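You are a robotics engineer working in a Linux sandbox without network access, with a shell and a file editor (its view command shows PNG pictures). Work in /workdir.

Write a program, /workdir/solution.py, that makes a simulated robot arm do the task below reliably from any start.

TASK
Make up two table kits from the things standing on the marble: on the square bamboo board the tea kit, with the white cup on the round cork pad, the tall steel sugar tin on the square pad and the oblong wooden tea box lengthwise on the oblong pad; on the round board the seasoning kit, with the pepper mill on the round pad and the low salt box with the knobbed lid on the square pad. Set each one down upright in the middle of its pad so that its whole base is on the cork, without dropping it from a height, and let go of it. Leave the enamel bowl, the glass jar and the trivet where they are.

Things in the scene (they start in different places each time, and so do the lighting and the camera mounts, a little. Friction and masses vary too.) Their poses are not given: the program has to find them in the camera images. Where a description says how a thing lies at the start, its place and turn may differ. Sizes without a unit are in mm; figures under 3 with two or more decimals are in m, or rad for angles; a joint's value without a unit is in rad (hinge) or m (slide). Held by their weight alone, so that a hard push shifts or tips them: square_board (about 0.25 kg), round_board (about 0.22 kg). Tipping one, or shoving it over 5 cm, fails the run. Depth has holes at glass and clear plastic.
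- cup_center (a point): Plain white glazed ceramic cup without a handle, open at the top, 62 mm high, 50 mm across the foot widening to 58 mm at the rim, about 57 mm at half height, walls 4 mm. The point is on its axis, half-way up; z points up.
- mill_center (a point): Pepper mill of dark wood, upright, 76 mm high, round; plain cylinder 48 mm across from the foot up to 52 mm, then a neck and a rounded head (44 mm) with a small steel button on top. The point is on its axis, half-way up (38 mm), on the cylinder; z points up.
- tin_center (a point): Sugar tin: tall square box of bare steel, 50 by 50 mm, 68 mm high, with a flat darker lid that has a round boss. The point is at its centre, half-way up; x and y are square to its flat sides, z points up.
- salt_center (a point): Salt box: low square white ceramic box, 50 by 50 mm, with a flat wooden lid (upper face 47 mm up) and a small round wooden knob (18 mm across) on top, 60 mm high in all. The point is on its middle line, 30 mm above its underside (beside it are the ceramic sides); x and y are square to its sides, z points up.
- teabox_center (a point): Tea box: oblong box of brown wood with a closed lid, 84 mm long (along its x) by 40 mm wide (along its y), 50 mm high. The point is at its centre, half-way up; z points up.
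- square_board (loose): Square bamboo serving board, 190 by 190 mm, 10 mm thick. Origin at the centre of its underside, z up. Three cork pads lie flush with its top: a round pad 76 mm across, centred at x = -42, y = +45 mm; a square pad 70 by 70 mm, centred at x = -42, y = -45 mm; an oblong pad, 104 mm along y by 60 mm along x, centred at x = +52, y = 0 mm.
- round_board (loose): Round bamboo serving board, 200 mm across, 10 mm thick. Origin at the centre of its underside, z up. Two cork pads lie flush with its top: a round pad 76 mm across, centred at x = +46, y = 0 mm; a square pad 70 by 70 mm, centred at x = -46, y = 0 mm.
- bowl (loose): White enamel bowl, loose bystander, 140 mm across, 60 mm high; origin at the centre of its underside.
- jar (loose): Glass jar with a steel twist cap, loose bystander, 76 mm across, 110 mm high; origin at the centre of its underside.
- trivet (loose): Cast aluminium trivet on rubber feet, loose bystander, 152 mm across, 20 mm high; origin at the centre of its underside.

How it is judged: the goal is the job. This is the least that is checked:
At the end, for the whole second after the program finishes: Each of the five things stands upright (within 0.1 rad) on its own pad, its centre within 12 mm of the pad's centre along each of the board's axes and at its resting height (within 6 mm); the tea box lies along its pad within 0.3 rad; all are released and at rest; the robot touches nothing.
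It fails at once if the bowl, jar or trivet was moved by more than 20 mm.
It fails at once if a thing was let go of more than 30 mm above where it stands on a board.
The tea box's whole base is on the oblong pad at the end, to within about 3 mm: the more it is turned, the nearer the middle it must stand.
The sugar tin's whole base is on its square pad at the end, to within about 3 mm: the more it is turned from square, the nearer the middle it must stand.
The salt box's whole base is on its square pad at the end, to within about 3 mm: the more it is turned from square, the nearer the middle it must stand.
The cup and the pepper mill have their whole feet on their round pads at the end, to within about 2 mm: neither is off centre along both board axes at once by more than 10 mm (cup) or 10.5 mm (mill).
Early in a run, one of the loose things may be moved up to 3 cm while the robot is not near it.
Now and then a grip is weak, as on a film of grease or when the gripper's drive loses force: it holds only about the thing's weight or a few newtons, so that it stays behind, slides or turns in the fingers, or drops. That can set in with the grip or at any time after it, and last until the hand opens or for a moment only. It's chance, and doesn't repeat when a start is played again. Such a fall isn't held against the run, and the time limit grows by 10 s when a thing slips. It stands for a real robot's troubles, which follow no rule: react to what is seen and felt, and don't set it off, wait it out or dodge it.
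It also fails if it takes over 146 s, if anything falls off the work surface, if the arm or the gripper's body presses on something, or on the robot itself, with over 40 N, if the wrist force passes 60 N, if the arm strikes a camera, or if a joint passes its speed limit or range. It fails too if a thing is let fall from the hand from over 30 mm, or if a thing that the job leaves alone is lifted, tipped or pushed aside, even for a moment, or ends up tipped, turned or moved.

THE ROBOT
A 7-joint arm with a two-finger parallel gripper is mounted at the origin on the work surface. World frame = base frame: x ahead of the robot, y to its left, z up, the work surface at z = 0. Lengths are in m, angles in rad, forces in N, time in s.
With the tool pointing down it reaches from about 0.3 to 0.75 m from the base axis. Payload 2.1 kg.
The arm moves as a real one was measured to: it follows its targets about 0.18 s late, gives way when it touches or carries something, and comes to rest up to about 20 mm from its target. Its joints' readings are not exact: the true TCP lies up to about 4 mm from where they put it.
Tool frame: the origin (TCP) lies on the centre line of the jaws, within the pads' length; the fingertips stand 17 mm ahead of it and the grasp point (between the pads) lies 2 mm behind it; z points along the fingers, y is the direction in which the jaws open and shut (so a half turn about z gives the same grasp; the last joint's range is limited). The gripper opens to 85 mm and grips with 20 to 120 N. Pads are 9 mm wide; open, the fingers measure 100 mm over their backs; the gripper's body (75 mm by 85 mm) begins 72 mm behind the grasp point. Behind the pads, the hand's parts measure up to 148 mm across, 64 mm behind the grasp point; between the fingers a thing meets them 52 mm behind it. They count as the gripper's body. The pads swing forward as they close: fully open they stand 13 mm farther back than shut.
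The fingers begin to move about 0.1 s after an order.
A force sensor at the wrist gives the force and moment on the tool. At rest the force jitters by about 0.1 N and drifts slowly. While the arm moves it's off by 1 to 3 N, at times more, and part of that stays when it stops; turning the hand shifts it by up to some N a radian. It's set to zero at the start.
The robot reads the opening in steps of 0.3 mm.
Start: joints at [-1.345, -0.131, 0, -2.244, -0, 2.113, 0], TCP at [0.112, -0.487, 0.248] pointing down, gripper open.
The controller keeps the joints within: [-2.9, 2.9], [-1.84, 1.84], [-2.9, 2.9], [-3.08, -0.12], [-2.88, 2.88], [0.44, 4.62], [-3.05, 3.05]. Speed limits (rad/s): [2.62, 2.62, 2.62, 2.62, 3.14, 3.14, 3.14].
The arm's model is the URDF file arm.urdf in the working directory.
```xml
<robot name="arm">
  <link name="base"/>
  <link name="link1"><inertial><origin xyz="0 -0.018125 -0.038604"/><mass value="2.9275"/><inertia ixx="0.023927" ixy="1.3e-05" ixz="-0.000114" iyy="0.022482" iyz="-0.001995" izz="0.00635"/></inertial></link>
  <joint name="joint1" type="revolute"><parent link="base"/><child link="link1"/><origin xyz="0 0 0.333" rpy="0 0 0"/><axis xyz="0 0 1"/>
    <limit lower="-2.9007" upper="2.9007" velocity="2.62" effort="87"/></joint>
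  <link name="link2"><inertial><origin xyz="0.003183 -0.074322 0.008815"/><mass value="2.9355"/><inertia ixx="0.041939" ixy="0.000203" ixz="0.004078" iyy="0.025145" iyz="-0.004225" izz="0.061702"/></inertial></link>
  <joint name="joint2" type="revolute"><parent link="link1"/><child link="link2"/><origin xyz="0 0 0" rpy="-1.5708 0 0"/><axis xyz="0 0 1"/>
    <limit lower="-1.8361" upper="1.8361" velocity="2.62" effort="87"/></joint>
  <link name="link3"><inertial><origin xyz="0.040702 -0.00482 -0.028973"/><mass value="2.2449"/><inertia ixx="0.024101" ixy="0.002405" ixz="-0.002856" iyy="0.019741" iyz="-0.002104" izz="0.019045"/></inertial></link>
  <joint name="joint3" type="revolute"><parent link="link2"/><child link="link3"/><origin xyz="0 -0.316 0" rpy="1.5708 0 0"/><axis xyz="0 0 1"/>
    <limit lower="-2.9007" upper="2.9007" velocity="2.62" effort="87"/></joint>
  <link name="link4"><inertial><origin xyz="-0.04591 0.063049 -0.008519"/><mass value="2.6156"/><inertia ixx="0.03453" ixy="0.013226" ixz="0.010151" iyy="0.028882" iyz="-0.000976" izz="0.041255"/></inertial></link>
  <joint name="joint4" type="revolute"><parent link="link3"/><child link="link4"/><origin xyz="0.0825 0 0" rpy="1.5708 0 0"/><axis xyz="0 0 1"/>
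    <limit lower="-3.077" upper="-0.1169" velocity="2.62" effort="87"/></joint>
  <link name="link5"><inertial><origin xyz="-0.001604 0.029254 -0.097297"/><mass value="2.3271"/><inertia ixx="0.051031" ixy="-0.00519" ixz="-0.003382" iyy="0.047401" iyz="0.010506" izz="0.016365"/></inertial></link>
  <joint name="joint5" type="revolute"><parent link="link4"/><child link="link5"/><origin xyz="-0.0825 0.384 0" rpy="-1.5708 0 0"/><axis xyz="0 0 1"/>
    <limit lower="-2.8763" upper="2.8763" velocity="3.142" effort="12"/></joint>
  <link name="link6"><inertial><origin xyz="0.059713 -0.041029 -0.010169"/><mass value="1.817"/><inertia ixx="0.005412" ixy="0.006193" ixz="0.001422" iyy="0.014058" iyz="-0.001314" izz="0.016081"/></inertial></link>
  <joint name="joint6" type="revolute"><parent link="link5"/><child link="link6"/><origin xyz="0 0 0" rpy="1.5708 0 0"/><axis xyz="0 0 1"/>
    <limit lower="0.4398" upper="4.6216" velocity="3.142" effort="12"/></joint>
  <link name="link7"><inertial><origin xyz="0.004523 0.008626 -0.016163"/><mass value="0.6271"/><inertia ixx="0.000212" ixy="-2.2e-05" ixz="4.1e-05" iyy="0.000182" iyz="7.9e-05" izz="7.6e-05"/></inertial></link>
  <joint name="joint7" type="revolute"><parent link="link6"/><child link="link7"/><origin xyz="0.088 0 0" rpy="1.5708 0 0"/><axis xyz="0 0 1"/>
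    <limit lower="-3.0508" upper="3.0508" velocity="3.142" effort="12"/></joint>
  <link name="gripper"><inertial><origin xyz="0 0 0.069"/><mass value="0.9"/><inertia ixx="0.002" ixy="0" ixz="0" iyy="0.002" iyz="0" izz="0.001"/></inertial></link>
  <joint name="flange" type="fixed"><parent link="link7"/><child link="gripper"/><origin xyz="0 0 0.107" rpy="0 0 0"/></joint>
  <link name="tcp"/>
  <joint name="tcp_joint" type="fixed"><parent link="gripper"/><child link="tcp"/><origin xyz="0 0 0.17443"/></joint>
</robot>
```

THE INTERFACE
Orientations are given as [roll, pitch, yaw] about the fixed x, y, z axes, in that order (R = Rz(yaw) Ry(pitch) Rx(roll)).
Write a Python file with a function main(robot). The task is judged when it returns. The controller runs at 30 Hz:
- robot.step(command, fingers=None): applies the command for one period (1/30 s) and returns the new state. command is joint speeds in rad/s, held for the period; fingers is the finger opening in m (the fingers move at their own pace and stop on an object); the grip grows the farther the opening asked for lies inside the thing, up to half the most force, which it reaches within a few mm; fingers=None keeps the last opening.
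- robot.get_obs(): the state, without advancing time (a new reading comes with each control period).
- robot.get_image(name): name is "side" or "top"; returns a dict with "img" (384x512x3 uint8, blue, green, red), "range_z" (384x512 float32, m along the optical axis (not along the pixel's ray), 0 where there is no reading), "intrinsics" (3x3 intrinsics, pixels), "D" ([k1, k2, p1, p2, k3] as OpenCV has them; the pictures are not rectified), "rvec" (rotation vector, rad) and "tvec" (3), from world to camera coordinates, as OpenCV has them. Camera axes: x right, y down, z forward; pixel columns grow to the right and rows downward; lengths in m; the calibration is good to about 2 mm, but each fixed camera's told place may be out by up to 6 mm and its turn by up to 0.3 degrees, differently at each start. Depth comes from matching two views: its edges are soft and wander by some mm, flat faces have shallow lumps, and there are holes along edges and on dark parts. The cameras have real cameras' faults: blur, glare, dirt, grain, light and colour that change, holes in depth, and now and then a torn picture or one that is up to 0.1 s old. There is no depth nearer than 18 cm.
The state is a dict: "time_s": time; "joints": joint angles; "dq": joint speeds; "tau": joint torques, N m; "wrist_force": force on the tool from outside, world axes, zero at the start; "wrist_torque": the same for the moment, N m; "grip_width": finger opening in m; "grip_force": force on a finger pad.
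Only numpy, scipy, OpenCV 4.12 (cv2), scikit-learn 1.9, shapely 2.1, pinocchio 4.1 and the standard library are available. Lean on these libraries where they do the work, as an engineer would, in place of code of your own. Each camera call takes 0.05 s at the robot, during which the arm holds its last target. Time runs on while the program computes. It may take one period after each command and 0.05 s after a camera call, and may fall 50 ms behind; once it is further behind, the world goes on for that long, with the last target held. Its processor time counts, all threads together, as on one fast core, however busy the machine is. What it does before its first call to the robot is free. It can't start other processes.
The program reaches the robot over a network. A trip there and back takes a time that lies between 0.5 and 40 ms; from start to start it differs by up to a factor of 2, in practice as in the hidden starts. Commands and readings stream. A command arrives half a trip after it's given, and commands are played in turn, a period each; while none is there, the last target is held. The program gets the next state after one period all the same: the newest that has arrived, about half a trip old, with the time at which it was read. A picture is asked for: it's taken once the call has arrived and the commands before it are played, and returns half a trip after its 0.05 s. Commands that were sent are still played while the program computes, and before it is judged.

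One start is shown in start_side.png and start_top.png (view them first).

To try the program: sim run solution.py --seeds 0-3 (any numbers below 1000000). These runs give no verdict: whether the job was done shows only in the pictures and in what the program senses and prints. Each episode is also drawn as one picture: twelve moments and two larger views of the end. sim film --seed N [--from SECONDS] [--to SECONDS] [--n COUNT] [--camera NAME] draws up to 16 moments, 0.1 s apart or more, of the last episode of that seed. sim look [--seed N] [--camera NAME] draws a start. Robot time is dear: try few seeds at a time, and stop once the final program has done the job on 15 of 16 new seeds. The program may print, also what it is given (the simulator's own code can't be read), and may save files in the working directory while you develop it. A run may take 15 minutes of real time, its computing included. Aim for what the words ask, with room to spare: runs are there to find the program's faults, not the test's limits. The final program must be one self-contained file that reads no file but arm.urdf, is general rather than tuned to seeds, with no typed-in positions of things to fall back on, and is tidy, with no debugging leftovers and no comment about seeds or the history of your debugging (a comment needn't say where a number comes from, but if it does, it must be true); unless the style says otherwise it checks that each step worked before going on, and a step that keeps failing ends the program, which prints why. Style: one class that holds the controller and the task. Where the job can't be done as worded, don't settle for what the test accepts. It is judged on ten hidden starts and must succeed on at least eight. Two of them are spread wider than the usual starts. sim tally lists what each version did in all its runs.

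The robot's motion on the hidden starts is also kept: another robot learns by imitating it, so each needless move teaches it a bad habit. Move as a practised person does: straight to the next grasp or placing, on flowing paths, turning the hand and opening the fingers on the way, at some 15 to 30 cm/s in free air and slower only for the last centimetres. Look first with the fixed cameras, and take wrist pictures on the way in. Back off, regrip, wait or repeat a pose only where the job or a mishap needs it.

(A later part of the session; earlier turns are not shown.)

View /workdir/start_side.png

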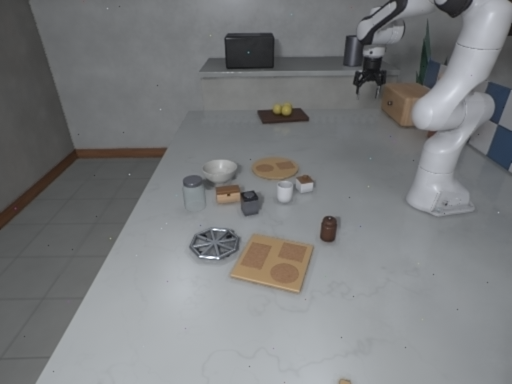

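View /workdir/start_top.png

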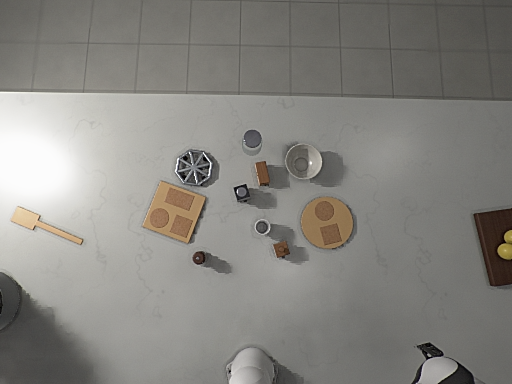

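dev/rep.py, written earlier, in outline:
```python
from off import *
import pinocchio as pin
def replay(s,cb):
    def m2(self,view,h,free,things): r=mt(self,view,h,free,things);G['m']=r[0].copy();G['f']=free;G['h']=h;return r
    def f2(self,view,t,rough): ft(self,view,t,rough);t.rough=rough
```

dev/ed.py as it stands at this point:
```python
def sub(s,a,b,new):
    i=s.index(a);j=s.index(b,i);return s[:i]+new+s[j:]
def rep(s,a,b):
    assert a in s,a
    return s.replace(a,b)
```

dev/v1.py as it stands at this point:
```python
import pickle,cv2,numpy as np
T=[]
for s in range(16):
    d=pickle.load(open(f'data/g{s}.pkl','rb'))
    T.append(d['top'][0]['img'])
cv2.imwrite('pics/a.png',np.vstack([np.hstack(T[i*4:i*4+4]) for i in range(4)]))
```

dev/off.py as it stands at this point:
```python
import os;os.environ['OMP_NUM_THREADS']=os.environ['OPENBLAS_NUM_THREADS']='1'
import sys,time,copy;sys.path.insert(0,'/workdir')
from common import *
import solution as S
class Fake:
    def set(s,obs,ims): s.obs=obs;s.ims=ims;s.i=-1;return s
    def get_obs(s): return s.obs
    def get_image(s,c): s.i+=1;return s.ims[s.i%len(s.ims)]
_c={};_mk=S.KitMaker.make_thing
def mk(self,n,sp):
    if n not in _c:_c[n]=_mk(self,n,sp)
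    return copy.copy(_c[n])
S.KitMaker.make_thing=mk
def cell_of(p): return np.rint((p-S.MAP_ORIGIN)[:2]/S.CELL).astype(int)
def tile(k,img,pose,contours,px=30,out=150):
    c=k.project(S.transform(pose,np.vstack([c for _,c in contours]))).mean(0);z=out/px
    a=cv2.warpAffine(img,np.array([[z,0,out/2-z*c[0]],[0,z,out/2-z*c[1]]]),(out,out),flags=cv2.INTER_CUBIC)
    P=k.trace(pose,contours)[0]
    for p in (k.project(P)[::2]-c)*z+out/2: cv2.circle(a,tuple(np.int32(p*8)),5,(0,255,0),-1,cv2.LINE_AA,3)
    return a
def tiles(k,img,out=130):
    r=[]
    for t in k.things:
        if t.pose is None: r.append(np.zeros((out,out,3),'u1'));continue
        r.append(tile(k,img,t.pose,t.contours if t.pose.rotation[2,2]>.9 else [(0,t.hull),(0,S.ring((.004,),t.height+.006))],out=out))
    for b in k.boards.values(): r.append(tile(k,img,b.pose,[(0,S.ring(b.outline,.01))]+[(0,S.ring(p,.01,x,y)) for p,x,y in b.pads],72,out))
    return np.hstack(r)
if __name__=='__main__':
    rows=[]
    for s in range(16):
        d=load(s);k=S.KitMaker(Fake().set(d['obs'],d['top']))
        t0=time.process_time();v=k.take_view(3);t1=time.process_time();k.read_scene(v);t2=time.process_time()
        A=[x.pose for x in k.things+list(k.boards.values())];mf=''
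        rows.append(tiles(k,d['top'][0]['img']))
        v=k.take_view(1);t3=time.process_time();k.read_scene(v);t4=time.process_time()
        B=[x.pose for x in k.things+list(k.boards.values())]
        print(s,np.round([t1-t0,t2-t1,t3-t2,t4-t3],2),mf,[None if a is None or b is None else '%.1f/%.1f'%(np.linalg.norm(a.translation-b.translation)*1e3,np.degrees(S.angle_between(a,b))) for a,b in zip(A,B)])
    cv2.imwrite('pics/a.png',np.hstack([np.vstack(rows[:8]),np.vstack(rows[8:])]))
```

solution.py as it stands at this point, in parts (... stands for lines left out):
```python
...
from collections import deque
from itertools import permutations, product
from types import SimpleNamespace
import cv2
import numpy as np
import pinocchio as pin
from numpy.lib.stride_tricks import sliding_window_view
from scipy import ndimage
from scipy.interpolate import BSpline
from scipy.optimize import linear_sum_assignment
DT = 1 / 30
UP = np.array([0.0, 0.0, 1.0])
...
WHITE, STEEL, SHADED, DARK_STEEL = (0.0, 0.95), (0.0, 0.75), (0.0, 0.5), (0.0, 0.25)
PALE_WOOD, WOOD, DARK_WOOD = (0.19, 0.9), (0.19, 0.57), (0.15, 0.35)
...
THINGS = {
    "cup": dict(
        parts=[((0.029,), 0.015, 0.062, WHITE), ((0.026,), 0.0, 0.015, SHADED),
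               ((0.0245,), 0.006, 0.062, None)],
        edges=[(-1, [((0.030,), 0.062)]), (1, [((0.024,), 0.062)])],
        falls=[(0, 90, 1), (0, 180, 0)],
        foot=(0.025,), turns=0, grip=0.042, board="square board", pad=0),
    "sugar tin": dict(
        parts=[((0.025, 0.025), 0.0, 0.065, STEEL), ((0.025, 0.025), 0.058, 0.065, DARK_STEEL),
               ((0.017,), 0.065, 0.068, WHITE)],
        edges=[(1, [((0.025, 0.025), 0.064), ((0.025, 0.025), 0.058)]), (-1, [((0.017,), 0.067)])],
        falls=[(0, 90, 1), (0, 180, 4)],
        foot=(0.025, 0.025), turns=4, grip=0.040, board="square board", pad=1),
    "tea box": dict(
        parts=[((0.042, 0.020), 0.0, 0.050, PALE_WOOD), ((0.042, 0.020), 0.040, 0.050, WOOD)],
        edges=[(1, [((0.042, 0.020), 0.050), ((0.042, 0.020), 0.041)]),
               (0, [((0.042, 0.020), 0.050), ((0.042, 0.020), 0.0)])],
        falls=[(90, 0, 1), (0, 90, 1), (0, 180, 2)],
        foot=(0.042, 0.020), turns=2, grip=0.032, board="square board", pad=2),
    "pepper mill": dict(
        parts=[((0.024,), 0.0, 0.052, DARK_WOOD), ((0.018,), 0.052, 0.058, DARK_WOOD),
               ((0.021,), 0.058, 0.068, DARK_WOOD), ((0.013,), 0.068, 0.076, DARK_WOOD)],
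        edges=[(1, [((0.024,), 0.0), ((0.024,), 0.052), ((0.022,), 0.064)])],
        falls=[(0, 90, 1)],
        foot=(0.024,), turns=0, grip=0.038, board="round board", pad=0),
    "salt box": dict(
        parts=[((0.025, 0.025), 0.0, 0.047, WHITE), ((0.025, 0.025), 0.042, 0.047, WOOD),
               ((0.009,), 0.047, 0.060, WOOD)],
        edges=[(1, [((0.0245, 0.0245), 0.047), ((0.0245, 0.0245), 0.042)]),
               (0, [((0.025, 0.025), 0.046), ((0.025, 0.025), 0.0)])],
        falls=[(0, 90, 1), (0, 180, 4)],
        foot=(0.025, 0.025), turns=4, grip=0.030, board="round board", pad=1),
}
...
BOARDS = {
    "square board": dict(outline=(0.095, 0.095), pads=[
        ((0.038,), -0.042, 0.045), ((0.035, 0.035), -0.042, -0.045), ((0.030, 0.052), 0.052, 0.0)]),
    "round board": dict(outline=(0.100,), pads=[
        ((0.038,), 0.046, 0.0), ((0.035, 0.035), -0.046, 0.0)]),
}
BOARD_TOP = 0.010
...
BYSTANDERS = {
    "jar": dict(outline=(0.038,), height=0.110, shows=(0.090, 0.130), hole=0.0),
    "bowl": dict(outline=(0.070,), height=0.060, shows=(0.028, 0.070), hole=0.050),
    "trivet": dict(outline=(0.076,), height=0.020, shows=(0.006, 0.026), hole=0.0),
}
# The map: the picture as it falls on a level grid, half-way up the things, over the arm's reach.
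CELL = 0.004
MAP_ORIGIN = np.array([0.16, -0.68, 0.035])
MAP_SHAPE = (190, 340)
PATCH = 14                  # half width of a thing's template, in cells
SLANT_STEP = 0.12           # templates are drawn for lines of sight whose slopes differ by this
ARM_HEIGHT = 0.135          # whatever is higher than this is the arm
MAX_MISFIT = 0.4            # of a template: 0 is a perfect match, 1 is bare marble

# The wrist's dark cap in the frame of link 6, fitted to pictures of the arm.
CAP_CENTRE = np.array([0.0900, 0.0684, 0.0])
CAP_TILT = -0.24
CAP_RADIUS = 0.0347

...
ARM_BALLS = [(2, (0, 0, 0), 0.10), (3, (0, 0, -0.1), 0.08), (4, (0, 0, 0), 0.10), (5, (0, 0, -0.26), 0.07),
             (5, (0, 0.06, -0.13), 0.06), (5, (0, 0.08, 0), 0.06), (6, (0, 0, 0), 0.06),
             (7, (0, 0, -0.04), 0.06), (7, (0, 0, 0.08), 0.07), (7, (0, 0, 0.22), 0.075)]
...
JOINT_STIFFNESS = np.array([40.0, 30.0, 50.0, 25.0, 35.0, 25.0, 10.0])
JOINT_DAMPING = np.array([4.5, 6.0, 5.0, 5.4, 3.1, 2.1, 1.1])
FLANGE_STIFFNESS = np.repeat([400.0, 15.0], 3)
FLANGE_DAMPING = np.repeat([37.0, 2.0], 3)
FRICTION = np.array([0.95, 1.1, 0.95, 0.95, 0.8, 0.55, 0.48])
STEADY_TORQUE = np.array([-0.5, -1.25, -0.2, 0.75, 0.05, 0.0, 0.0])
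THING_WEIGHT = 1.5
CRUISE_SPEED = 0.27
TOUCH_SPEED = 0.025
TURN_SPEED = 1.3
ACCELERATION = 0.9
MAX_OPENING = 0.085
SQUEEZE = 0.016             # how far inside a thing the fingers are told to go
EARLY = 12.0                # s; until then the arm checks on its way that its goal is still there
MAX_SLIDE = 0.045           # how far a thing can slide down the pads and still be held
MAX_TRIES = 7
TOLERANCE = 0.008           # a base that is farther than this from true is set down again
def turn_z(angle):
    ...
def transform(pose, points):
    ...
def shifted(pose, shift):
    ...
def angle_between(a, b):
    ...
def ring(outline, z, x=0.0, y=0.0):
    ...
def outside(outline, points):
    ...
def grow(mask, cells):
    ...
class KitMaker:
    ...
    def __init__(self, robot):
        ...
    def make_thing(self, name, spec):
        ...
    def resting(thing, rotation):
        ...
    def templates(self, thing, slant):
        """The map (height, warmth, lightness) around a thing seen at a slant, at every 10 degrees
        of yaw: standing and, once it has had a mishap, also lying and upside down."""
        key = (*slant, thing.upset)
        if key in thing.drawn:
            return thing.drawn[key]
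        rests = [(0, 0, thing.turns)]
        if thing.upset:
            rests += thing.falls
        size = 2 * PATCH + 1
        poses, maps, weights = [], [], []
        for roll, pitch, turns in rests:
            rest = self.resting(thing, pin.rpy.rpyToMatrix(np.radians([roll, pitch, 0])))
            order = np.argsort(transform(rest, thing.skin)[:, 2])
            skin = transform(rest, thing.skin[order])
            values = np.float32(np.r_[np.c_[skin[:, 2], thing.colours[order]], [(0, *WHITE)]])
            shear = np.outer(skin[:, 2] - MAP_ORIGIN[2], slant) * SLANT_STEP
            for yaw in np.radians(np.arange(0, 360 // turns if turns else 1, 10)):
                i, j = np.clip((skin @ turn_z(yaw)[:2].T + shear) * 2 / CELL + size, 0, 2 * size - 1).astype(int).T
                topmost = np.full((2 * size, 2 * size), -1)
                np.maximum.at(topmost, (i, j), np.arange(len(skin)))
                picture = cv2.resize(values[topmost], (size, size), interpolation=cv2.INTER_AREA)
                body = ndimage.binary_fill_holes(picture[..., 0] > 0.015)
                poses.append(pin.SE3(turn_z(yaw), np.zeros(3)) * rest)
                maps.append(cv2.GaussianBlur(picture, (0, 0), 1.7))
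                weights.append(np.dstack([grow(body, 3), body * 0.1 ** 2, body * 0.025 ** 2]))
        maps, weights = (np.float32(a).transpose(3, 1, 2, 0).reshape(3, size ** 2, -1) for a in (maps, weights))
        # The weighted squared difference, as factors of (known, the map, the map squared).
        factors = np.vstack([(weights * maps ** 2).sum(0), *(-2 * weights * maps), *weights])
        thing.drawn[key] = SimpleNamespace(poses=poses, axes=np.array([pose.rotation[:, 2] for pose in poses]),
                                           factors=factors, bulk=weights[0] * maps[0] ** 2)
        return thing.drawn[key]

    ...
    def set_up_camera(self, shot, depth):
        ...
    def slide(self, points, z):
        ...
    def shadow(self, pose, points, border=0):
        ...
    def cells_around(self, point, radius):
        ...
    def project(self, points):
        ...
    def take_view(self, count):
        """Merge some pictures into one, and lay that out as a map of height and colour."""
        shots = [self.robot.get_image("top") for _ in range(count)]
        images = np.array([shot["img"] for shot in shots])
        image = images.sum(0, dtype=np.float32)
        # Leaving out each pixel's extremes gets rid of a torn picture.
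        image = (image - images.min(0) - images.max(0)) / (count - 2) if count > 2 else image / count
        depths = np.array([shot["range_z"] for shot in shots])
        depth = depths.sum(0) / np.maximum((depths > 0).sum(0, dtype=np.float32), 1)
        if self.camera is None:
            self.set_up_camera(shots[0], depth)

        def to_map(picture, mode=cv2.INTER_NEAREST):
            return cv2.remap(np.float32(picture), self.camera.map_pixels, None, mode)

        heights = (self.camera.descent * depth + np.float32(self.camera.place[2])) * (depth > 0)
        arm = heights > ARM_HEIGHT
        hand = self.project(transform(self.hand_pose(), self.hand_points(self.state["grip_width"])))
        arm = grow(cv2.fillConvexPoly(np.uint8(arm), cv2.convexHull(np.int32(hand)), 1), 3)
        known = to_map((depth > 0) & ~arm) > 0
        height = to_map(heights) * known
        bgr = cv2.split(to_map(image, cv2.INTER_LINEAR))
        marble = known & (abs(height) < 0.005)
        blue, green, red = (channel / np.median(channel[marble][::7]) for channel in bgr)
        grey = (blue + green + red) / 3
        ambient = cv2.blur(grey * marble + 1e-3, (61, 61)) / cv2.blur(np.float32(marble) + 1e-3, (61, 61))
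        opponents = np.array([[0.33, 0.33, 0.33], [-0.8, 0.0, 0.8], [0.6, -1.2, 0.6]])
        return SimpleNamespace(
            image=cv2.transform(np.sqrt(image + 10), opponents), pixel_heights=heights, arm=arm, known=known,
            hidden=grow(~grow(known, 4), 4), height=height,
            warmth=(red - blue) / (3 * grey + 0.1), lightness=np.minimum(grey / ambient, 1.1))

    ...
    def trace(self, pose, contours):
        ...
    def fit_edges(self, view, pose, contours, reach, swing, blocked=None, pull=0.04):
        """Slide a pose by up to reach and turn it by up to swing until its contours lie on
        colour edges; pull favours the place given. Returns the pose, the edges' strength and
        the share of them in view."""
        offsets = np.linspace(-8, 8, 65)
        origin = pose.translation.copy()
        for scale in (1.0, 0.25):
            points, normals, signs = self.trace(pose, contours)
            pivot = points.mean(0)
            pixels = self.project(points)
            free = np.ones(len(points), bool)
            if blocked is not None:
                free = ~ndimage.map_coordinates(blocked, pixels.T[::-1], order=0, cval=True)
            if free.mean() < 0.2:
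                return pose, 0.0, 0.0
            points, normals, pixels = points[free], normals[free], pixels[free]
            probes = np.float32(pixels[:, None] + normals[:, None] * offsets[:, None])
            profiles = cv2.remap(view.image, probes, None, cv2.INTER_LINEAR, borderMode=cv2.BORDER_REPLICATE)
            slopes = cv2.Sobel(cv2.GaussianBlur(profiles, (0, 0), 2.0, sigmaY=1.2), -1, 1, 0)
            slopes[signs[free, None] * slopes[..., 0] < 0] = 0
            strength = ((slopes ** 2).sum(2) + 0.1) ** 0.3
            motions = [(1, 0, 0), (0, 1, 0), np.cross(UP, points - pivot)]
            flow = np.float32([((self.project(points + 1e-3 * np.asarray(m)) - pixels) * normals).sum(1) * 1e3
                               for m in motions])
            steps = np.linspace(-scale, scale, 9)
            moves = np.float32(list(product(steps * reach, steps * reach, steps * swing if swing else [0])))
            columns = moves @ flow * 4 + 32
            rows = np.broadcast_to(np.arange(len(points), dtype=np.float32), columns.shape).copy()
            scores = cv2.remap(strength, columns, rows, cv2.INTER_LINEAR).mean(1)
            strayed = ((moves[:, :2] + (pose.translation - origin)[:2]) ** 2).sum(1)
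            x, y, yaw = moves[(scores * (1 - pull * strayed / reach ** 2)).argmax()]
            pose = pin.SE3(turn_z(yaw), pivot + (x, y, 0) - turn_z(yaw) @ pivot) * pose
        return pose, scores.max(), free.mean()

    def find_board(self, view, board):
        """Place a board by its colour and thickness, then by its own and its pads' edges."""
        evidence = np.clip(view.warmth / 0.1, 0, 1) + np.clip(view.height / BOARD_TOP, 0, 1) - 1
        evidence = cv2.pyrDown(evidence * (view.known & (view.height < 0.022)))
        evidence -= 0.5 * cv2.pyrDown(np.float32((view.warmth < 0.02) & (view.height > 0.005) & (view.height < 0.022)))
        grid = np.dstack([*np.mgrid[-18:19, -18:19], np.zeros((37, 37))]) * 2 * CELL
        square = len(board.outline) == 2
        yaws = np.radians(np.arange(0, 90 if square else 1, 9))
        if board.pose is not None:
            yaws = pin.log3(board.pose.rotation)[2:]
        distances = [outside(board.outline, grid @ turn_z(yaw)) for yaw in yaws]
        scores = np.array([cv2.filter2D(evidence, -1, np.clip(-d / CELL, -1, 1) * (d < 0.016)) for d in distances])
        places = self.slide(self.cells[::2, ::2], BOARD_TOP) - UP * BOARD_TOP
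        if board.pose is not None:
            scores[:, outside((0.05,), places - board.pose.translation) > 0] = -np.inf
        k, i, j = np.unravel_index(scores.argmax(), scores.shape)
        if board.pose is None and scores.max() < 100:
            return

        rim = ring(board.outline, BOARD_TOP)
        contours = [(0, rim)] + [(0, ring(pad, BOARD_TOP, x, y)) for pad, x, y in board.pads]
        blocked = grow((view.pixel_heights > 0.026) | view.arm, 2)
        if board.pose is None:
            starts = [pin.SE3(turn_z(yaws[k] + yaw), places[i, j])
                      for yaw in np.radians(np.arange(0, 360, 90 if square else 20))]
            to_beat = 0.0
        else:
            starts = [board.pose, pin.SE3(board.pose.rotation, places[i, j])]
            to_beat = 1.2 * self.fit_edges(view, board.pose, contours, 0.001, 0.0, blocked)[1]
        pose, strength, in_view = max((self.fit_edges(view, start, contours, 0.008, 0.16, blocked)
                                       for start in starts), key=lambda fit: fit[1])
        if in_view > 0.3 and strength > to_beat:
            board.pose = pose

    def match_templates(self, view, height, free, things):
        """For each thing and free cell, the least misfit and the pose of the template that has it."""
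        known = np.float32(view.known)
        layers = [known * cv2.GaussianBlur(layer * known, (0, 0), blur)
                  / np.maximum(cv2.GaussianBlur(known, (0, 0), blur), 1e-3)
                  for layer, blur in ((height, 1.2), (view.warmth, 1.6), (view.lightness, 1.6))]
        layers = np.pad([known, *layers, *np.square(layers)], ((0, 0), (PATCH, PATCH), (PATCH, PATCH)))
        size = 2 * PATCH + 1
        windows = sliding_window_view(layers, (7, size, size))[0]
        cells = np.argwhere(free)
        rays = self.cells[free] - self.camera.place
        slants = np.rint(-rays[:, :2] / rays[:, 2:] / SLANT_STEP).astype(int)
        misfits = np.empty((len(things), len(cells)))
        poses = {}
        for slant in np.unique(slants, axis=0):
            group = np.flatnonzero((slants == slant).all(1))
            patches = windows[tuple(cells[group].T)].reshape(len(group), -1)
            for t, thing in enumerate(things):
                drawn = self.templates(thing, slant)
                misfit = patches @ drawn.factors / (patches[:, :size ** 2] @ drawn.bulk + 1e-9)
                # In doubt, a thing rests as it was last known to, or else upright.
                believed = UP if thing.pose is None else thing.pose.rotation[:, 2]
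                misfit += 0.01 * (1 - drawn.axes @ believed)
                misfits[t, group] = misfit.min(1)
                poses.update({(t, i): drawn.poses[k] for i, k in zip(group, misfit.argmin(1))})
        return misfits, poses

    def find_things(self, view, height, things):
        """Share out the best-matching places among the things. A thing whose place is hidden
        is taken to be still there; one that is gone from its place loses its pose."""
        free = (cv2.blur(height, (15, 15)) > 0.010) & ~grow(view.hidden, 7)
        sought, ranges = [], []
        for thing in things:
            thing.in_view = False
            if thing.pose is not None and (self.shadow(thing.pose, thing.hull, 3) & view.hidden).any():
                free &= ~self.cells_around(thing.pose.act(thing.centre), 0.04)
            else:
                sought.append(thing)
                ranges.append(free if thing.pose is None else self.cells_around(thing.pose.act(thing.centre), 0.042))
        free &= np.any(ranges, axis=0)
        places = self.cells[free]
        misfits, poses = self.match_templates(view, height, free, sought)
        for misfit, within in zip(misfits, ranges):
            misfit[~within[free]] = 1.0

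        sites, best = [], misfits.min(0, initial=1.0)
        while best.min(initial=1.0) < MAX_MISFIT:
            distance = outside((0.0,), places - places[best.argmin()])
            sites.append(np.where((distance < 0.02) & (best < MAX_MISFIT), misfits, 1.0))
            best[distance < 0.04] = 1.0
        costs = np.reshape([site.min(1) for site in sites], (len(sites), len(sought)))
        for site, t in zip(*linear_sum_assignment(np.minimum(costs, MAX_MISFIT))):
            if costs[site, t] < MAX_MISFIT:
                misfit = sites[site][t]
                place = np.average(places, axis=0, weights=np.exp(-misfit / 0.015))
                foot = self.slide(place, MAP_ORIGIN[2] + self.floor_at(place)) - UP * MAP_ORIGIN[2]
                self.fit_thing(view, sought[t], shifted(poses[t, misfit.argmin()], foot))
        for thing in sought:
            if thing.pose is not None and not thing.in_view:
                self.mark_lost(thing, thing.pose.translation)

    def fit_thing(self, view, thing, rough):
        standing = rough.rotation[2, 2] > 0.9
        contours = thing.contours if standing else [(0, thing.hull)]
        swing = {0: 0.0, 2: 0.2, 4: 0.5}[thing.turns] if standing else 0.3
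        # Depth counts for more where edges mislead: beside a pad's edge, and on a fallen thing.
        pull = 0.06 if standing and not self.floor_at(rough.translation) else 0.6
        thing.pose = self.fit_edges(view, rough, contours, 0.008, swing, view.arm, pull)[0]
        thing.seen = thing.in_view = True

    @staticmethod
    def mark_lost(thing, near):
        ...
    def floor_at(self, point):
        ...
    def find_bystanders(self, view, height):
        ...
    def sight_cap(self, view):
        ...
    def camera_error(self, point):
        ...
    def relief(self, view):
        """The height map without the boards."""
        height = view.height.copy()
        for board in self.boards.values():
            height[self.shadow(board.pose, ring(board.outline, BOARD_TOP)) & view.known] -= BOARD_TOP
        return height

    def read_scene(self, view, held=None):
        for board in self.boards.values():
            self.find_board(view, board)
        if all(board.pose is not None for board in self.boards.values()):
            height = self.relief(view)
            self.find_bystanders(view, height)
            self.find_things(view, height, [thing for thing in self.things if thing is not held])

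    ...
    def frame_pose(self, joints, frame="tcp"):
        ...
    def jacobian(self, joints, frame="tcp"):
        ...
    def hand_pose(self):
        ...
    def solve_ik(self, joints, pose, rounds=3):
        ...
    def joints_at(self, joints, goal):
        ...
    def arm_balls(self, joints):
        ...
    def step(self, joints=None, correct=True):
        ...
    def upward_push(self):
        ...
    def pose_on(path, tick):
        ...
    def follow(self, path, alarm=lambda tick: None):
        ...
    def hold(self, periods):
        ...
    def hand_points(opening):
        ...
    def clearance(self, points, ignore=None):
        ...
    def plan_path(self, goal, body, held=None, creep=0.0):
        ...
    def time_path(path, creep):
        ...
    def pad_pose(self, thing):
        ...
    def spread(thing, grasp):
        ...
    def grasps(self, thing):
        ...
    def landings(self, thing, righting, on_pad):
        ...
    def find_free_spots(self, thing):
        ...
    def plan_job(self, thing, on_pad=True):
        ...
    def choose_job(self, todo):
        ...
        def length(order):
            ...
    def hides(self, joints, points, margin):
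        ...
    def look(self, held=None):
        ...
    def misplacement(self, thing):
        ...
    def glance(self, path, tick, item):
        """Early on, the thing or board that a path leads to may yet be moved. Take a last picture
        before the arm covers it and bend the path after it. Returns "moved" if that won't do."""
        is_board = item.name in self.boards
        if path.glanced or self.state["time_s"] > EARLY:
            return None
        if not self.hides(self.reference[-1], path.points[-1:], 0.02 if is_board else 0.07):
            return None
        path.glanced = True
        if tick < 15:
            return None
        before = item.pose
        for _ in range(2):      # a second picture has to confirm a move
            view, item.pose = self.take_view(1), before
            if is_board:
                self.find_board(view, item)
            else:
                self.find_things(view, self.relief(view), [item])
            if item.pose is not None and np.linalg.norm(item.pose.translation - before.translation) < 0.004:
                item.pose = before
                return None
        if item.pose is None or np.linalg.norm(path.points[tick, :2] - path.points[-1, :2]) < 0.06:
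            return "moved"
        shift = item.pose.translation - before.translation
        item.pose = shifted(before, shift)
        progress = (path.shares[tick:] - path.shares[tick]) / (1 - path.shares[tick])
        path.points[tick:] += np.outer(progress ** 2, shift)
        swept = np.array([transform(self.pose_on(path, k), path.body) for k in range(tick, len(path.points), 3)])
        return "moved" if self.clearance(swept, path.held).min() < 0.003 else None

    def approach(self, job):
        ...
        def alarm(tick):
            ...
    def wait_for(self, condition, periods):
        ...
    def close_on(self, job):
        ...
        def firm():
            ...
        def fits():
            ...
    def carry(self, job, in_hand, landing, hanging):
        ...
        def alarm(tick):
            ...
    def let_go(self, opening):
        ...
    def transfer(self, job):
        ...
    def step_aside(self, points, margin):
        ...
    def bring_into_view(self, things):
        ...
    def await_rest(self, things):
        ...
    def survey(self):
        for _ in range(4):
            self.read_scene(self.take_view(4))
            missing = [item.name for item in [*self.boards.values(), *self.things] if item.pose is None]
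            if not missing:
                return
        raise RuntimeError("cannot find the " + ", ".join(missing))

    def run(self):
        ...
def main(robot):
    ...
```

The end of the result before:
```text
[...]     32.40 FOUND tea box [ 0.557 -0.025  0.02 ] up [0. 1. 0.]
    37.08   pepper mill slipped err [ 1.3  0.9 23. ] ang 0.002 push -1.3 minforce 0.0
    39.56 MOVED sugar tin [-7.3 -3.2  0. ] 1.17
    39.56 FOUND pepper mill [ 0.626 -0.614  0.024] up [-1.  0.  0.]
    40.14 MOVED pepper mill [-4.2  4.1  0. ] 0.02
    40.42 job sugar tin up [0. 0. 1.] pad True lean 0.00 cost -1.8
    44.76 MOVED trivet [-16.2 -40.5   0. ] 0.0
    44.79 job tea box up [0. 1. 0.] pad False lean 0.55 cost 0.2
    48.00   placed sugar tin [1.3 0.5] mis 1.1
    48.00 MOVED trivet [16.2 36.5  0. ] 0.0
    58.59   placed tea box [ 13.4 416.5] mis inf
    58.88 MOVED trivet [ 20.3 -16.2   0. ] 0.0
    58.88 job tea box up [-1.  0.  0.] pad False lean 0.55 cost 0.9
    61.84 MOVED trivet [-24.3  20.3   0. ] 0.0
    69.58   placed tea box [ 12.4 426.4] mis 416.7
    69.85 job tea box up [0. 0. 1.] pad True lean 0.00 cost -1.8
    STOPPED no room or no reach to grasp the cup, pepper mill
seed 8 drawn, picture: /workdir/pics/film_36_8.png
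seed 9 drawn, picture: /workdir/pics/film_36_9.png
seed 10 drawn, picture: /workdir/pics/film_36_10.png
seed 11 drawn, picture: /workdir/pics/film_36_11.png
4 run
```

```bash
cd /workdir; cat > dev/at.py <<'E'
from rep import *
T=[];G={}
mt=S.KitMaker.match_templates
def m2(self,view,h,free,things): r=mt(self,view,h,free,things);G.update(m=r[0].copy(),f=free,th=things);return r
S.KitMaker.match_templates=m2
for arg in sys.argv[1:]:
    s,*W=arg.split(',');W=[w.split(':') for w in W]
    def cb(k,v,n,shots):
        for tt,name in W:
            if abs(k.state['time_s']-float(tt))>.02: continue
            it=next(x for x in k.things+k.bystanders if name in x.name);p=it.pose.translation if it.pose else it.last_place
            c=k.project(p[None])[0];z=5.;out=320;M=np.array([[z,0,out/2-z*c[0]],[0,z,out/2-z*c[1]]])
            a=cv2.warpAffine(np.mean([x['img'] for x in shots],0).astype('u1'),M,(out,out),flags=cv2.INTER_CUBIC)
            b=cv2.applyColorMap(np.uint8(np.clip(cv2.warpAffine(v.pixel_heights,M,(out,out))/.1+.1,0,1)*255),cv2.COLORMAP_TURBO)
            for t in k.things+k.bystanders:
                if t.pose is None: continue
                ct=[(0,S.ring(t.outline,t.height))] if t in k.bystanders else t.contours[:1] if t.pose.rotation[2,2]>.9 else [(0,t.hull),(0,S.ring((.004,),t.height+.006))]
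                for q in (k.project(k.trace(t.pose,ct)[0])[::2]-c)*z+out/2: cv2.circle(a,tuple(np.int32(q*8)),5,(0,255,0),-1,cv2.LINE_AA,3)
                cv2.putText(b,t.name.split()[0][:4],tuple(np.int32((k.project(t.pose.translation[None])[0]-c)*z+out/2)),0,.5,(255,255,255))
            near=k.cells_around(p+[0,0,.03],.04)[G['f']];print(s,tt,name,{t.name:round(float(m[near].min(initial=1)),3) for t,m in zip(G['th'],G['m'])})
            cv2.putText(a,f'{s} {tt} {name}',(3,15),0,.5,(0,0,255));T.append(np.hstack([a,b]))
    replay(s,cb)
T+=[T[0]*0]*(-len(T)%3);cv2.imwrite('pics/a.png',np.vstack([np.hstack(T[i:i+3]) for i in range(0,len(T),3)]))
E
sed -i 's/if t in k.bystanders else/if hasattr(t,"hole") else/' dev/at.py
python3 dev/at.py 8,53.71:tin,64.90:tea,77.18:tea 9,7.01:tea,11.92:pepper,22.66:pepper 10,14.82:pepper,32.07:pepper,64.25:pepper 11,6.75:trivet,12.97:cup,69.58:cup
```

View /workdir/pics/a.png

```text
8 53.71 tin {'sugar tin': 0.036, 'tea box': 0.092, 'pepper mill': 0.262, 'salt box': 0.354}
8 64.90 tea {'cup': 0.276, 'sugar tin': 0.246, 'tea box': 0.031, 'pepper mill': 0.122, 'salt box': 0.232}
8 77.18 tea {'cup': 0.269, 'sugar tin': 0.24, 'tea box': 0.046, 'pepper mill': 0.141, 'salt box': 0.24}
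9 7.01 tea {'cup': 1.0, 'tea box': 0.381, 'pepper mill': 0.39, 'salt box': 0.458}
9 11.92 pepper {'pepper mill': 0.225}
9 22.66 pepper {'sugar tin': 0.336, 'pepper mill': 0.171}
10 14.82 pepper {'cup': 0.943, 'sugar tin': 0.254, 'tea box': 0.221, 'pepper mill': 0.097, 'salt box': 0.149}
10 32.07 pepper {'tea box': 0.335, 'pepper mill': 0.056, 'salt box': 0.189}
10 64.25 pepper {'cup': 0.205, 'tea box': 0.175, 'pepper mill': 0.041, 'salt box': 0.149}
11 6.75 trivet {'sugar tin': 1.0, 'tea box': 1.0, 'salt box': 1.0}
11 12.97 cup {'cup': 0.079, 'sugar tin': 0.425, 'tea box': 0.591, 'pepper mill': 0.57, 'salt box': 0.452}
11 69.58 cup {'cup': 0.069, 'sugar tin': 0.402, 'tea box': 0.591, 'pepper mill': 0.531, 'salt box': 0.413}
```

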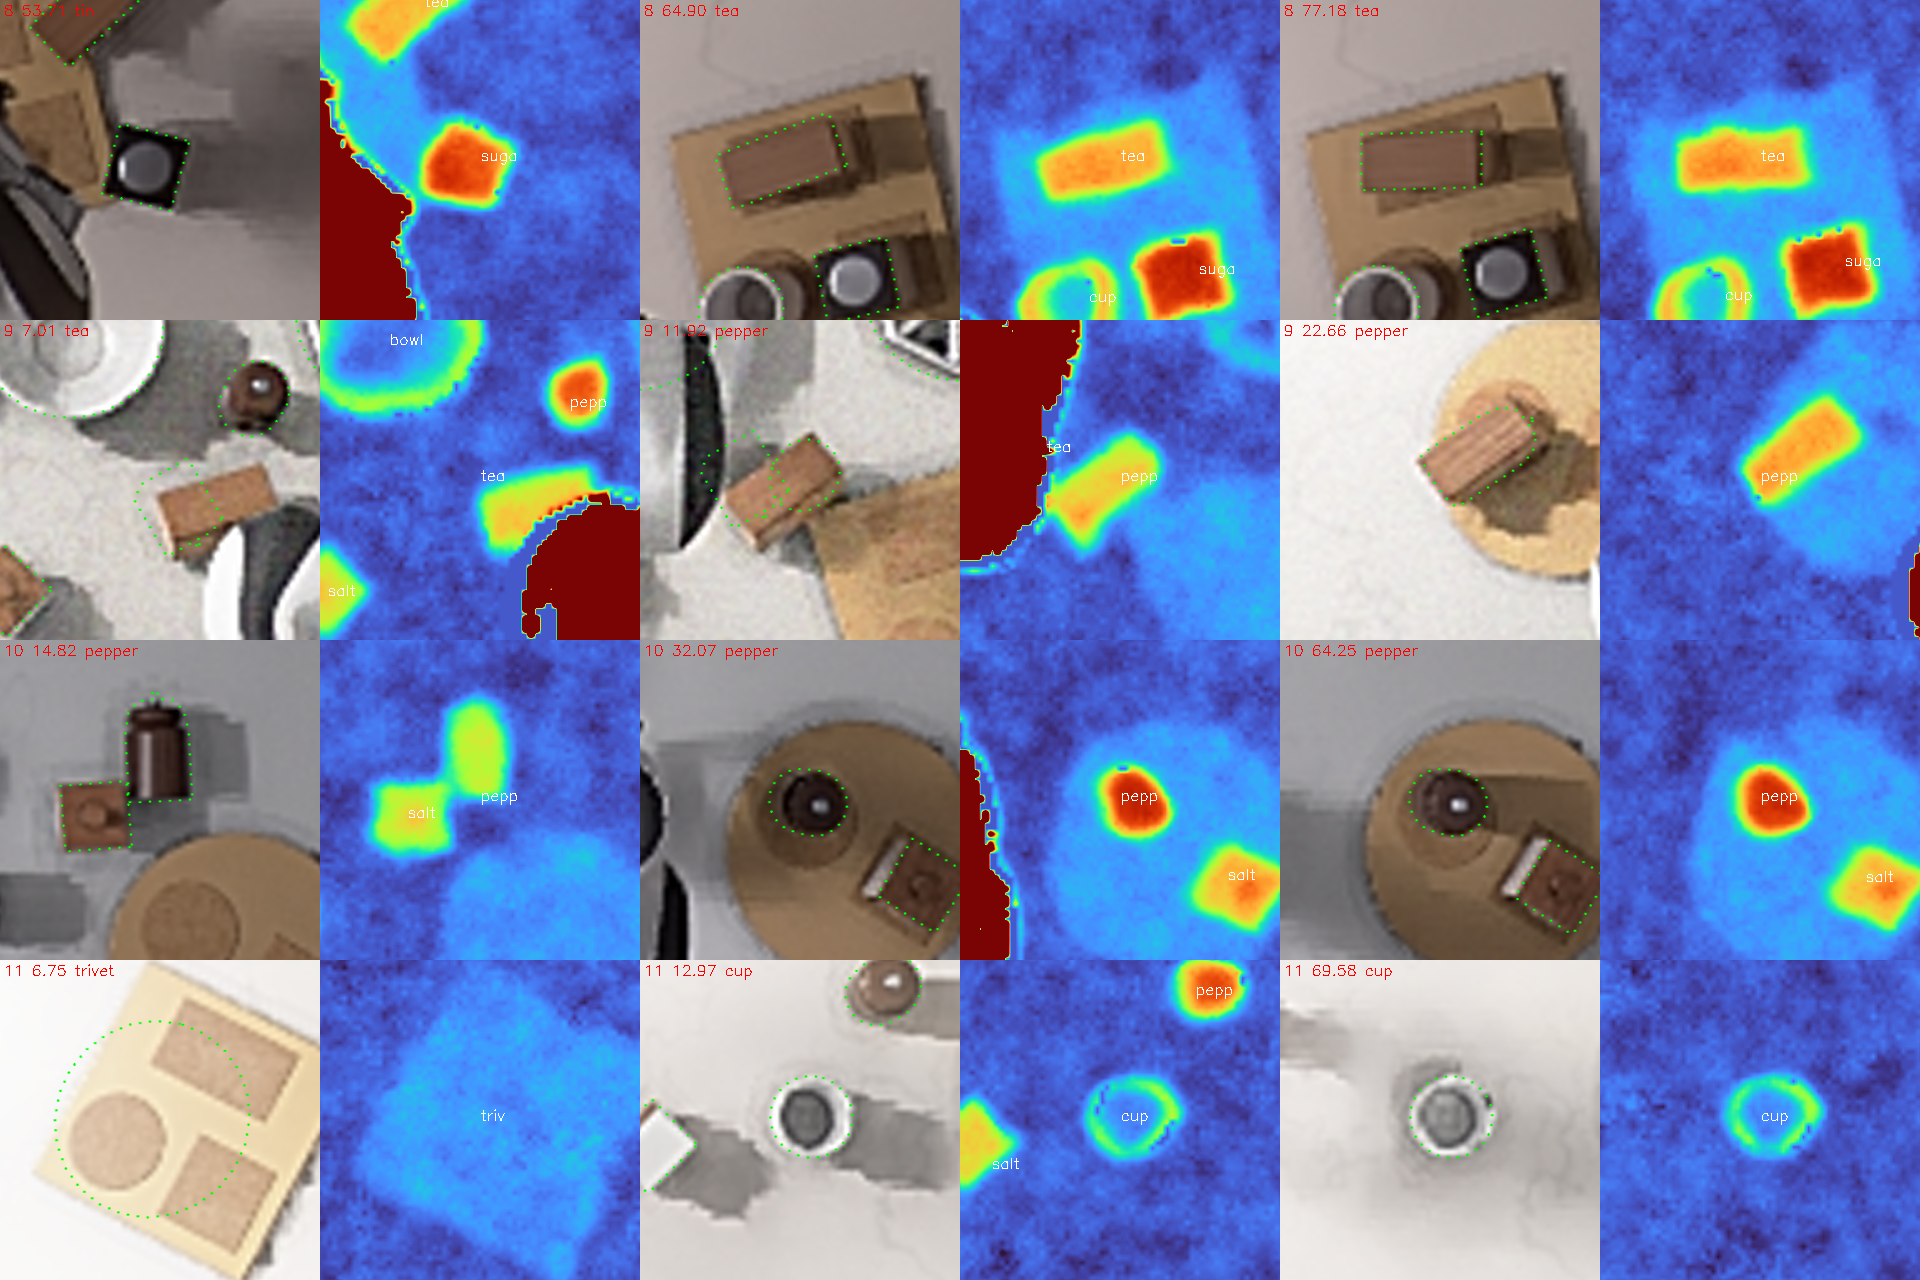

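```bash
cd /workdir; python3 - <<'E'
import sys;sys.path.insert(0,'dev')
from ed import *
s=open('solution.py').read()
s=sub(s,"    def find_board","    def match_templates",'''    def board_scores(self, view, board, yaws):
        """How well a board, at each yaw and every other cell, covers what is warm in colour and
        as thick as a board. Returns the scores and the places on the work surface."""
        evidence = 1.4 * np.clip(view.warmth / 0.06, 0, 1) + 0.6 * np.clip(view.height / BOARD_TOP, 0, 1) - 0.8
        evidence = cv2.pyrDown(evidence * (view.known & (view.height < 0.022)))
        grid = np.dstack([*np.mgrid[-18:19, -18:19], np.zeros((37, 37))]) * 2 * CELL
        distances = [outside(board.outline, grid @ turn_z(yaw)) for yaw in yaws]
        kernels = [np.clip(-distance / CELL, -1, 1) * (distance < 0.016) for distance in distances]
        scores = np.array([cv2.filter2D(evidence, -1, kernel / abs(kernel).sum()) for kernel in kernels])
        return scores, self.slide(self.cells[::2, ::2], BOARD_TOP) - UP * BOARD_TOP

    def fit_board(self, view, board, starts, reach=0.008, swing=0.16):
        """The best fit of the board's and its pads' edges from any of the starts."""
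        contours = [(0, ring(outline, BOARD_TOP, x, y)) for outline, x, y in [(board.outline, 0, 0), *board.pads]]
        return max((self.fit_edges(view, start, contours, reach, swing, view.raised) for start in starts),
                   key=lambda fit: fit[1])

    def find_boards(self, view):
        """Find the two most board-like places, and settle which board is at which."""
        yaws = np.radians(np.arange(0, 90, 9))
        square, places = self.board_scores(view, self.boards["square board"], yaws)
        circle, _ = self.board_scores(view, self.boards["round board"], [0.0])
        either = np.maximum(square.max(0), circle[0])
        first = outside((0.15,), places - places.reshape(-1, 3)[either.argmax()]) < 0
        here = max((first, ~first), key=lambda part: (square * part).max() + (circle * ~part).max())
        for name, scores, step in (("square board", square * here, 90), ("round board", circle * ~here, 20)):
            k, i, j = np.unravel_index(scores.argmax(), scores.shape)
            starts = [pin.SE3(turn_z(yaws[k] + yaw), places[i, j]) for yaw in np.radians(np.arange(0, 360, step))]
            if scores.max() > 0.2:
                self.boards[name].pose = self.fit_board(view, self.boards[name], starts)[0]

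    def track_board(self, view, board):
        """Follow a board that has been shifted: a new pose has to fit clearly better."""
        scores, places = self.board_scores(view, board, pin.log3(board.pose.rotation)[2:])
        near = outside((0.05,), places - board.pose.translation) < 0
        starts = [board.pose, pin.SE3(board.pose.rotation, places[near][scores[0, near].argmax()])]
        pose, strength, in_view = self.fit_board(view, board, starts)
        if in_view > 0.3 and strength > 1.2 * self.fit_board(view, board, [board.pose], 0.001, 0.0)[1]:
            board.pose = pose

''')
s=rep(s,"""        for board in self.boards.values():
            self.find_board(view, board)
        if all(board.pose is not None for board in self.boards.values()):
            height = self.relief(view)
            self.find_bystanders(view, height)
            self.find_things(view, height, [thing for thing in self.things if thing is not held])
""","""        for board in self.boards.values():
            self.track_board(view, board)
        height = self.relief(view)
        self.find_bystanders(view, height)
        self.find_things(view, height, [thing for thing in self.things if thing is not held])
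""")
s=rep(s,"self.find_board(view, item)","self.track_board(view, item)")
s=rep(s,"            self.read_scene(self.take_view(4))\n","""            view = self.take_view(4)
            self.find_boards(view)
            if all(board.pose is not None for board in self.boards.values()):
                self.read_scene(view)
""")
s=rep(s,"pixel_heights=heights, arm=arm, known=known,\n            hidden","arm=arm, raised=grow((heights > 0.026) | arm, 2),\n            known=known, hidden")
s=rep(s,"~grow(view.hidden, 7)","~grow(view.hidden, 3)")
s=rep(s,"""        thing.pose = self.fit_edges(view, rough, contours, 0.008, swing, view.arm, pull)[0]
        thing.seen = thing.in_view = True
""","""        pose = self.fit_edges(view, rough, contours, 0.008, swing, view.arm, pull)[0]
        expected = thing.pose is not None and np.linalg.norm(pose.translation - thing.pose.translation) < 0.01
        if expected or not view.hidden[self.shadow(pose, thing.hull, 2)].any():
            thing.pose, thing.seen, thing.in_view = pose, True, True
""")
s=rep(s,"MAX_MISFIT = 0.4 ","MAX_MISFIT = 0.35")
s=rep(s,"        origin = pose.translation.copy()\n","        moved = np.zeros(3)\n")
s=sub(s,"            strayed = ","            pose = pin.SE3(turn_z(yaw), pivot","""            strayed = (((moves + moved) / (reach, reach, swing or 1.0)) ** 2).sum(1)
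            x, y, yaw = moved = moves[(scores * (1 - pull * strayed)).argmax()]
""")
s=rep(s,"360 // turns if turns else 1, 10)):","360 // turns if turns else 1, 5 if turns == 2 else 10)):")
s=rep(s,"""seen at a slant, at every 10 degrees
        of yaw: standing""","""seen at a slant, for a range of
        yaws: standing""")
open('solution.py','w').write(s)
t=open('dev/off.py').read()
t=t.replace("def cell_of","""_rs=S.KitMaker.read_scene
def rs(self,v,held=None):
    if self.boards['round board'].pose is None: self.find_boards(v)
    _rs(self,v,held)
S.KitMaker.read_scene=rs
def cell_of""");open('dev/off.py','w').write(t)
t=open('dev/at.py').read().replace("v.pixel_heights","k.camera.descent*np.max([x['range_z'] for x in shots],0)+k.camera.place[2]");open('dev/at.py','w').write(t)
E
cat > dev/v12.py <<'E'
from rep import *
np.set_printoptions(precision=2,suppress=True,linewidth=200)
def rep_(k,v,tag):
    o=[]
    for b in k.boards.values():
        sc,pl=k.board_scores(v,b,np.radians(np.arange(0,90,9)));sc=sc.max(0)
        M=[S.outside((.15,),pl-c.pose.translation)<0 for c in k.boards.values()];o.append(np.array([sc[m].max() for m in M+[~(M[0]|M[1])]]))
        o.append(np.array([k.fit_board(v,b,[b.pose*pin.SE3(S.turn_z(a*np.pi/2),np.zeros(3))])[1] for a in range(4)]))
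    print(tag,*o,[b.pose is not None for b in k.bystanders].count(True))
for s in range(16):
    d=load(s);k=S.KitMaker(Fake().set(d['obs'],d['top']));v=k.take_view(4);k.read_scene(v);rep_(k,v,s)
replay(11,lambda k,v,n,sh:n==0 and rep_(k,v,'r11'))
replay(8,lambda k,v,n,sh:k.state['time_s']>60 and k.things[2].in_view and print(k.state['time_s'],round(k.misplacement(k.things[2])*1e3,1)))
k=replay(10,lambda *a:0);q=np.array(k.state['joints']);print(q);k.reference.append(q);t=k.things[3];print(t.pose.translation,t.pose.rotation[2])
for g,_ in k.grasps(t): print(k.joints_at(q,g),k.clearance(S.transform(g,k.hand_points(.078)),t).round(3))
print([(x.name,x.pose.translation) for x in k.things+k.bystanders],k.pad_pose(t).translation)
E
python3 dev/v12.py
```

```text
0 [ 0.96  0.84 -0.08] [1.43 1.02 1.02 1.07] [ 0.84  0.95 -0.05] [1.44 1.   1.19 1.  ] 3
1 [ 0.97  0.84 -0.07] [1.34 1.07 1.07 1.08] [ 0.83  0.97 -0.06] [1.4  1.13 1.26 1.14] 3
2 [ 0.93  0.84 -0.05] [1.44 1.11 1.08 1.14] [ 0.83  0.96 -0.06] [1.26 0.96 1.1  0.96] 3
3 [0.97 0.84 0.03] [1.52 1.07 1.02 1.12] [0.85 0.96 0.01] [1.44 1.07 1.25 1.07] 3
4 [0.95 0.82 0.02] [1.43 1.07 1.01 1.08] [0.84 0.96 0.06] [1.38 0.99 1.16 0.99] 3
5 [0.95 0.81 0.06] [1.26 1.07 1.06 1.08] [0.83 0.95 0.07] [1.32 1.15 1.24 1.15] 3
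6 [ 0.97  0.83 -0.05] [1.6  1.25 1.17 1.22] [ 0.84  0.94 -0.02] [1.54 1.09 1.29 1.09] 3
7 [ 0.95  0.83 -0.09] [1.4  1.02 0.99 1.05] [ 0.83  0.96 -0.08] [1.58 1.17 1.35 1.16] 3
8 [ 0.98  0.83 -0.05] [1.41 1.06 1.04 1.1 ] [ 0.85  0.95 -0.01] [1.22 0.96 1.08 0.96] 3
9 [ 0.95  0.83 -0.06] [1.34 1.13 1.1  1.12] [ 0.82  0.96 -0.08] [1.49 1.2  1.33 1.21] 3
10 [ 0.97  0.83 -0.09] [1.37 1.12 1.1  1.15] [ 0.85  0.96 -0.08] [1.3  1.06 1.17 1.06] 3
11 [ 0.94  0.83 -0.08] [1.47 1.06 1.02 1.08] [ 0.83  0.93 -0.08] [1.43 1.03 1.21 1.03] 3
12 [ 0.97  0.84 -0.06] [1.28 1.05 1.01 1.07] [ 0.85  0.97 -0.03] [1.35 1.14 1.25 1.14] 3
13 [ 0.94  0.84 -0.11] [1.27 0.98 0.96 1.  ] [ 0.83  0.97 -0.09] [1.35 1.04 1.19 1.04] 3
14 [ 0.95  0.84 -0.07] [1.35 1.08 1.05 1.09] [ 0.83  0.96 -0.05] [1.41 1.11 1.24 1.11] 3
15 [ 0.95  0.83 -0.12] [1.5  1.1  1.08 1.13] [ 0.84  0.96 -0.09] [1.43 1.02 1.2  1.02] 3
r11 [ 0.86  0.84 -0.1 ] [1.34 0.99 0.94 1.  ] [ 0.78  0.95 -0.08] [1.46 1.05 1.23 1.05] 3
64.9 1.6
71.0583 3.3
73.0 3.3
77.1833 9.3
79.05 9.3
83.1417 4.1
[ 0.79  0.27  0.08 -2.64 -1.78  2.17  2.88]
[ 0.45 -0.21  0.01] [0. 0. 1.]
None 0.022
None 0.037
None 0.052
None 0.03
None 0.022
None 0.022
None 0.022
None 0.037
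None 0.052
[-0.44  0.21  0.01 -2.42 -0.    2.63  1.14] 0.03
None 0.022
None 0.022
[('cup', array([0.44, 0.3 , 0.01])), ('sugar tin', array([0.41, 0.21, 0.01])), ('tea box', array([0.51, 0.22, 0.01])), ('pepper mill', array([ 0.45, -0.21,  0.01])), ('salt box', array([ 0.39, -0.29,  0.01])), ('jar', array([ 0.77, -0.02,  0.  ])), ('bowl', array([ 0.8 , -0.22,  0.  ])), ('trivet', array([0.76, 0.17, 0.  ]))] [ 0.44 -0.21  0.01]
```

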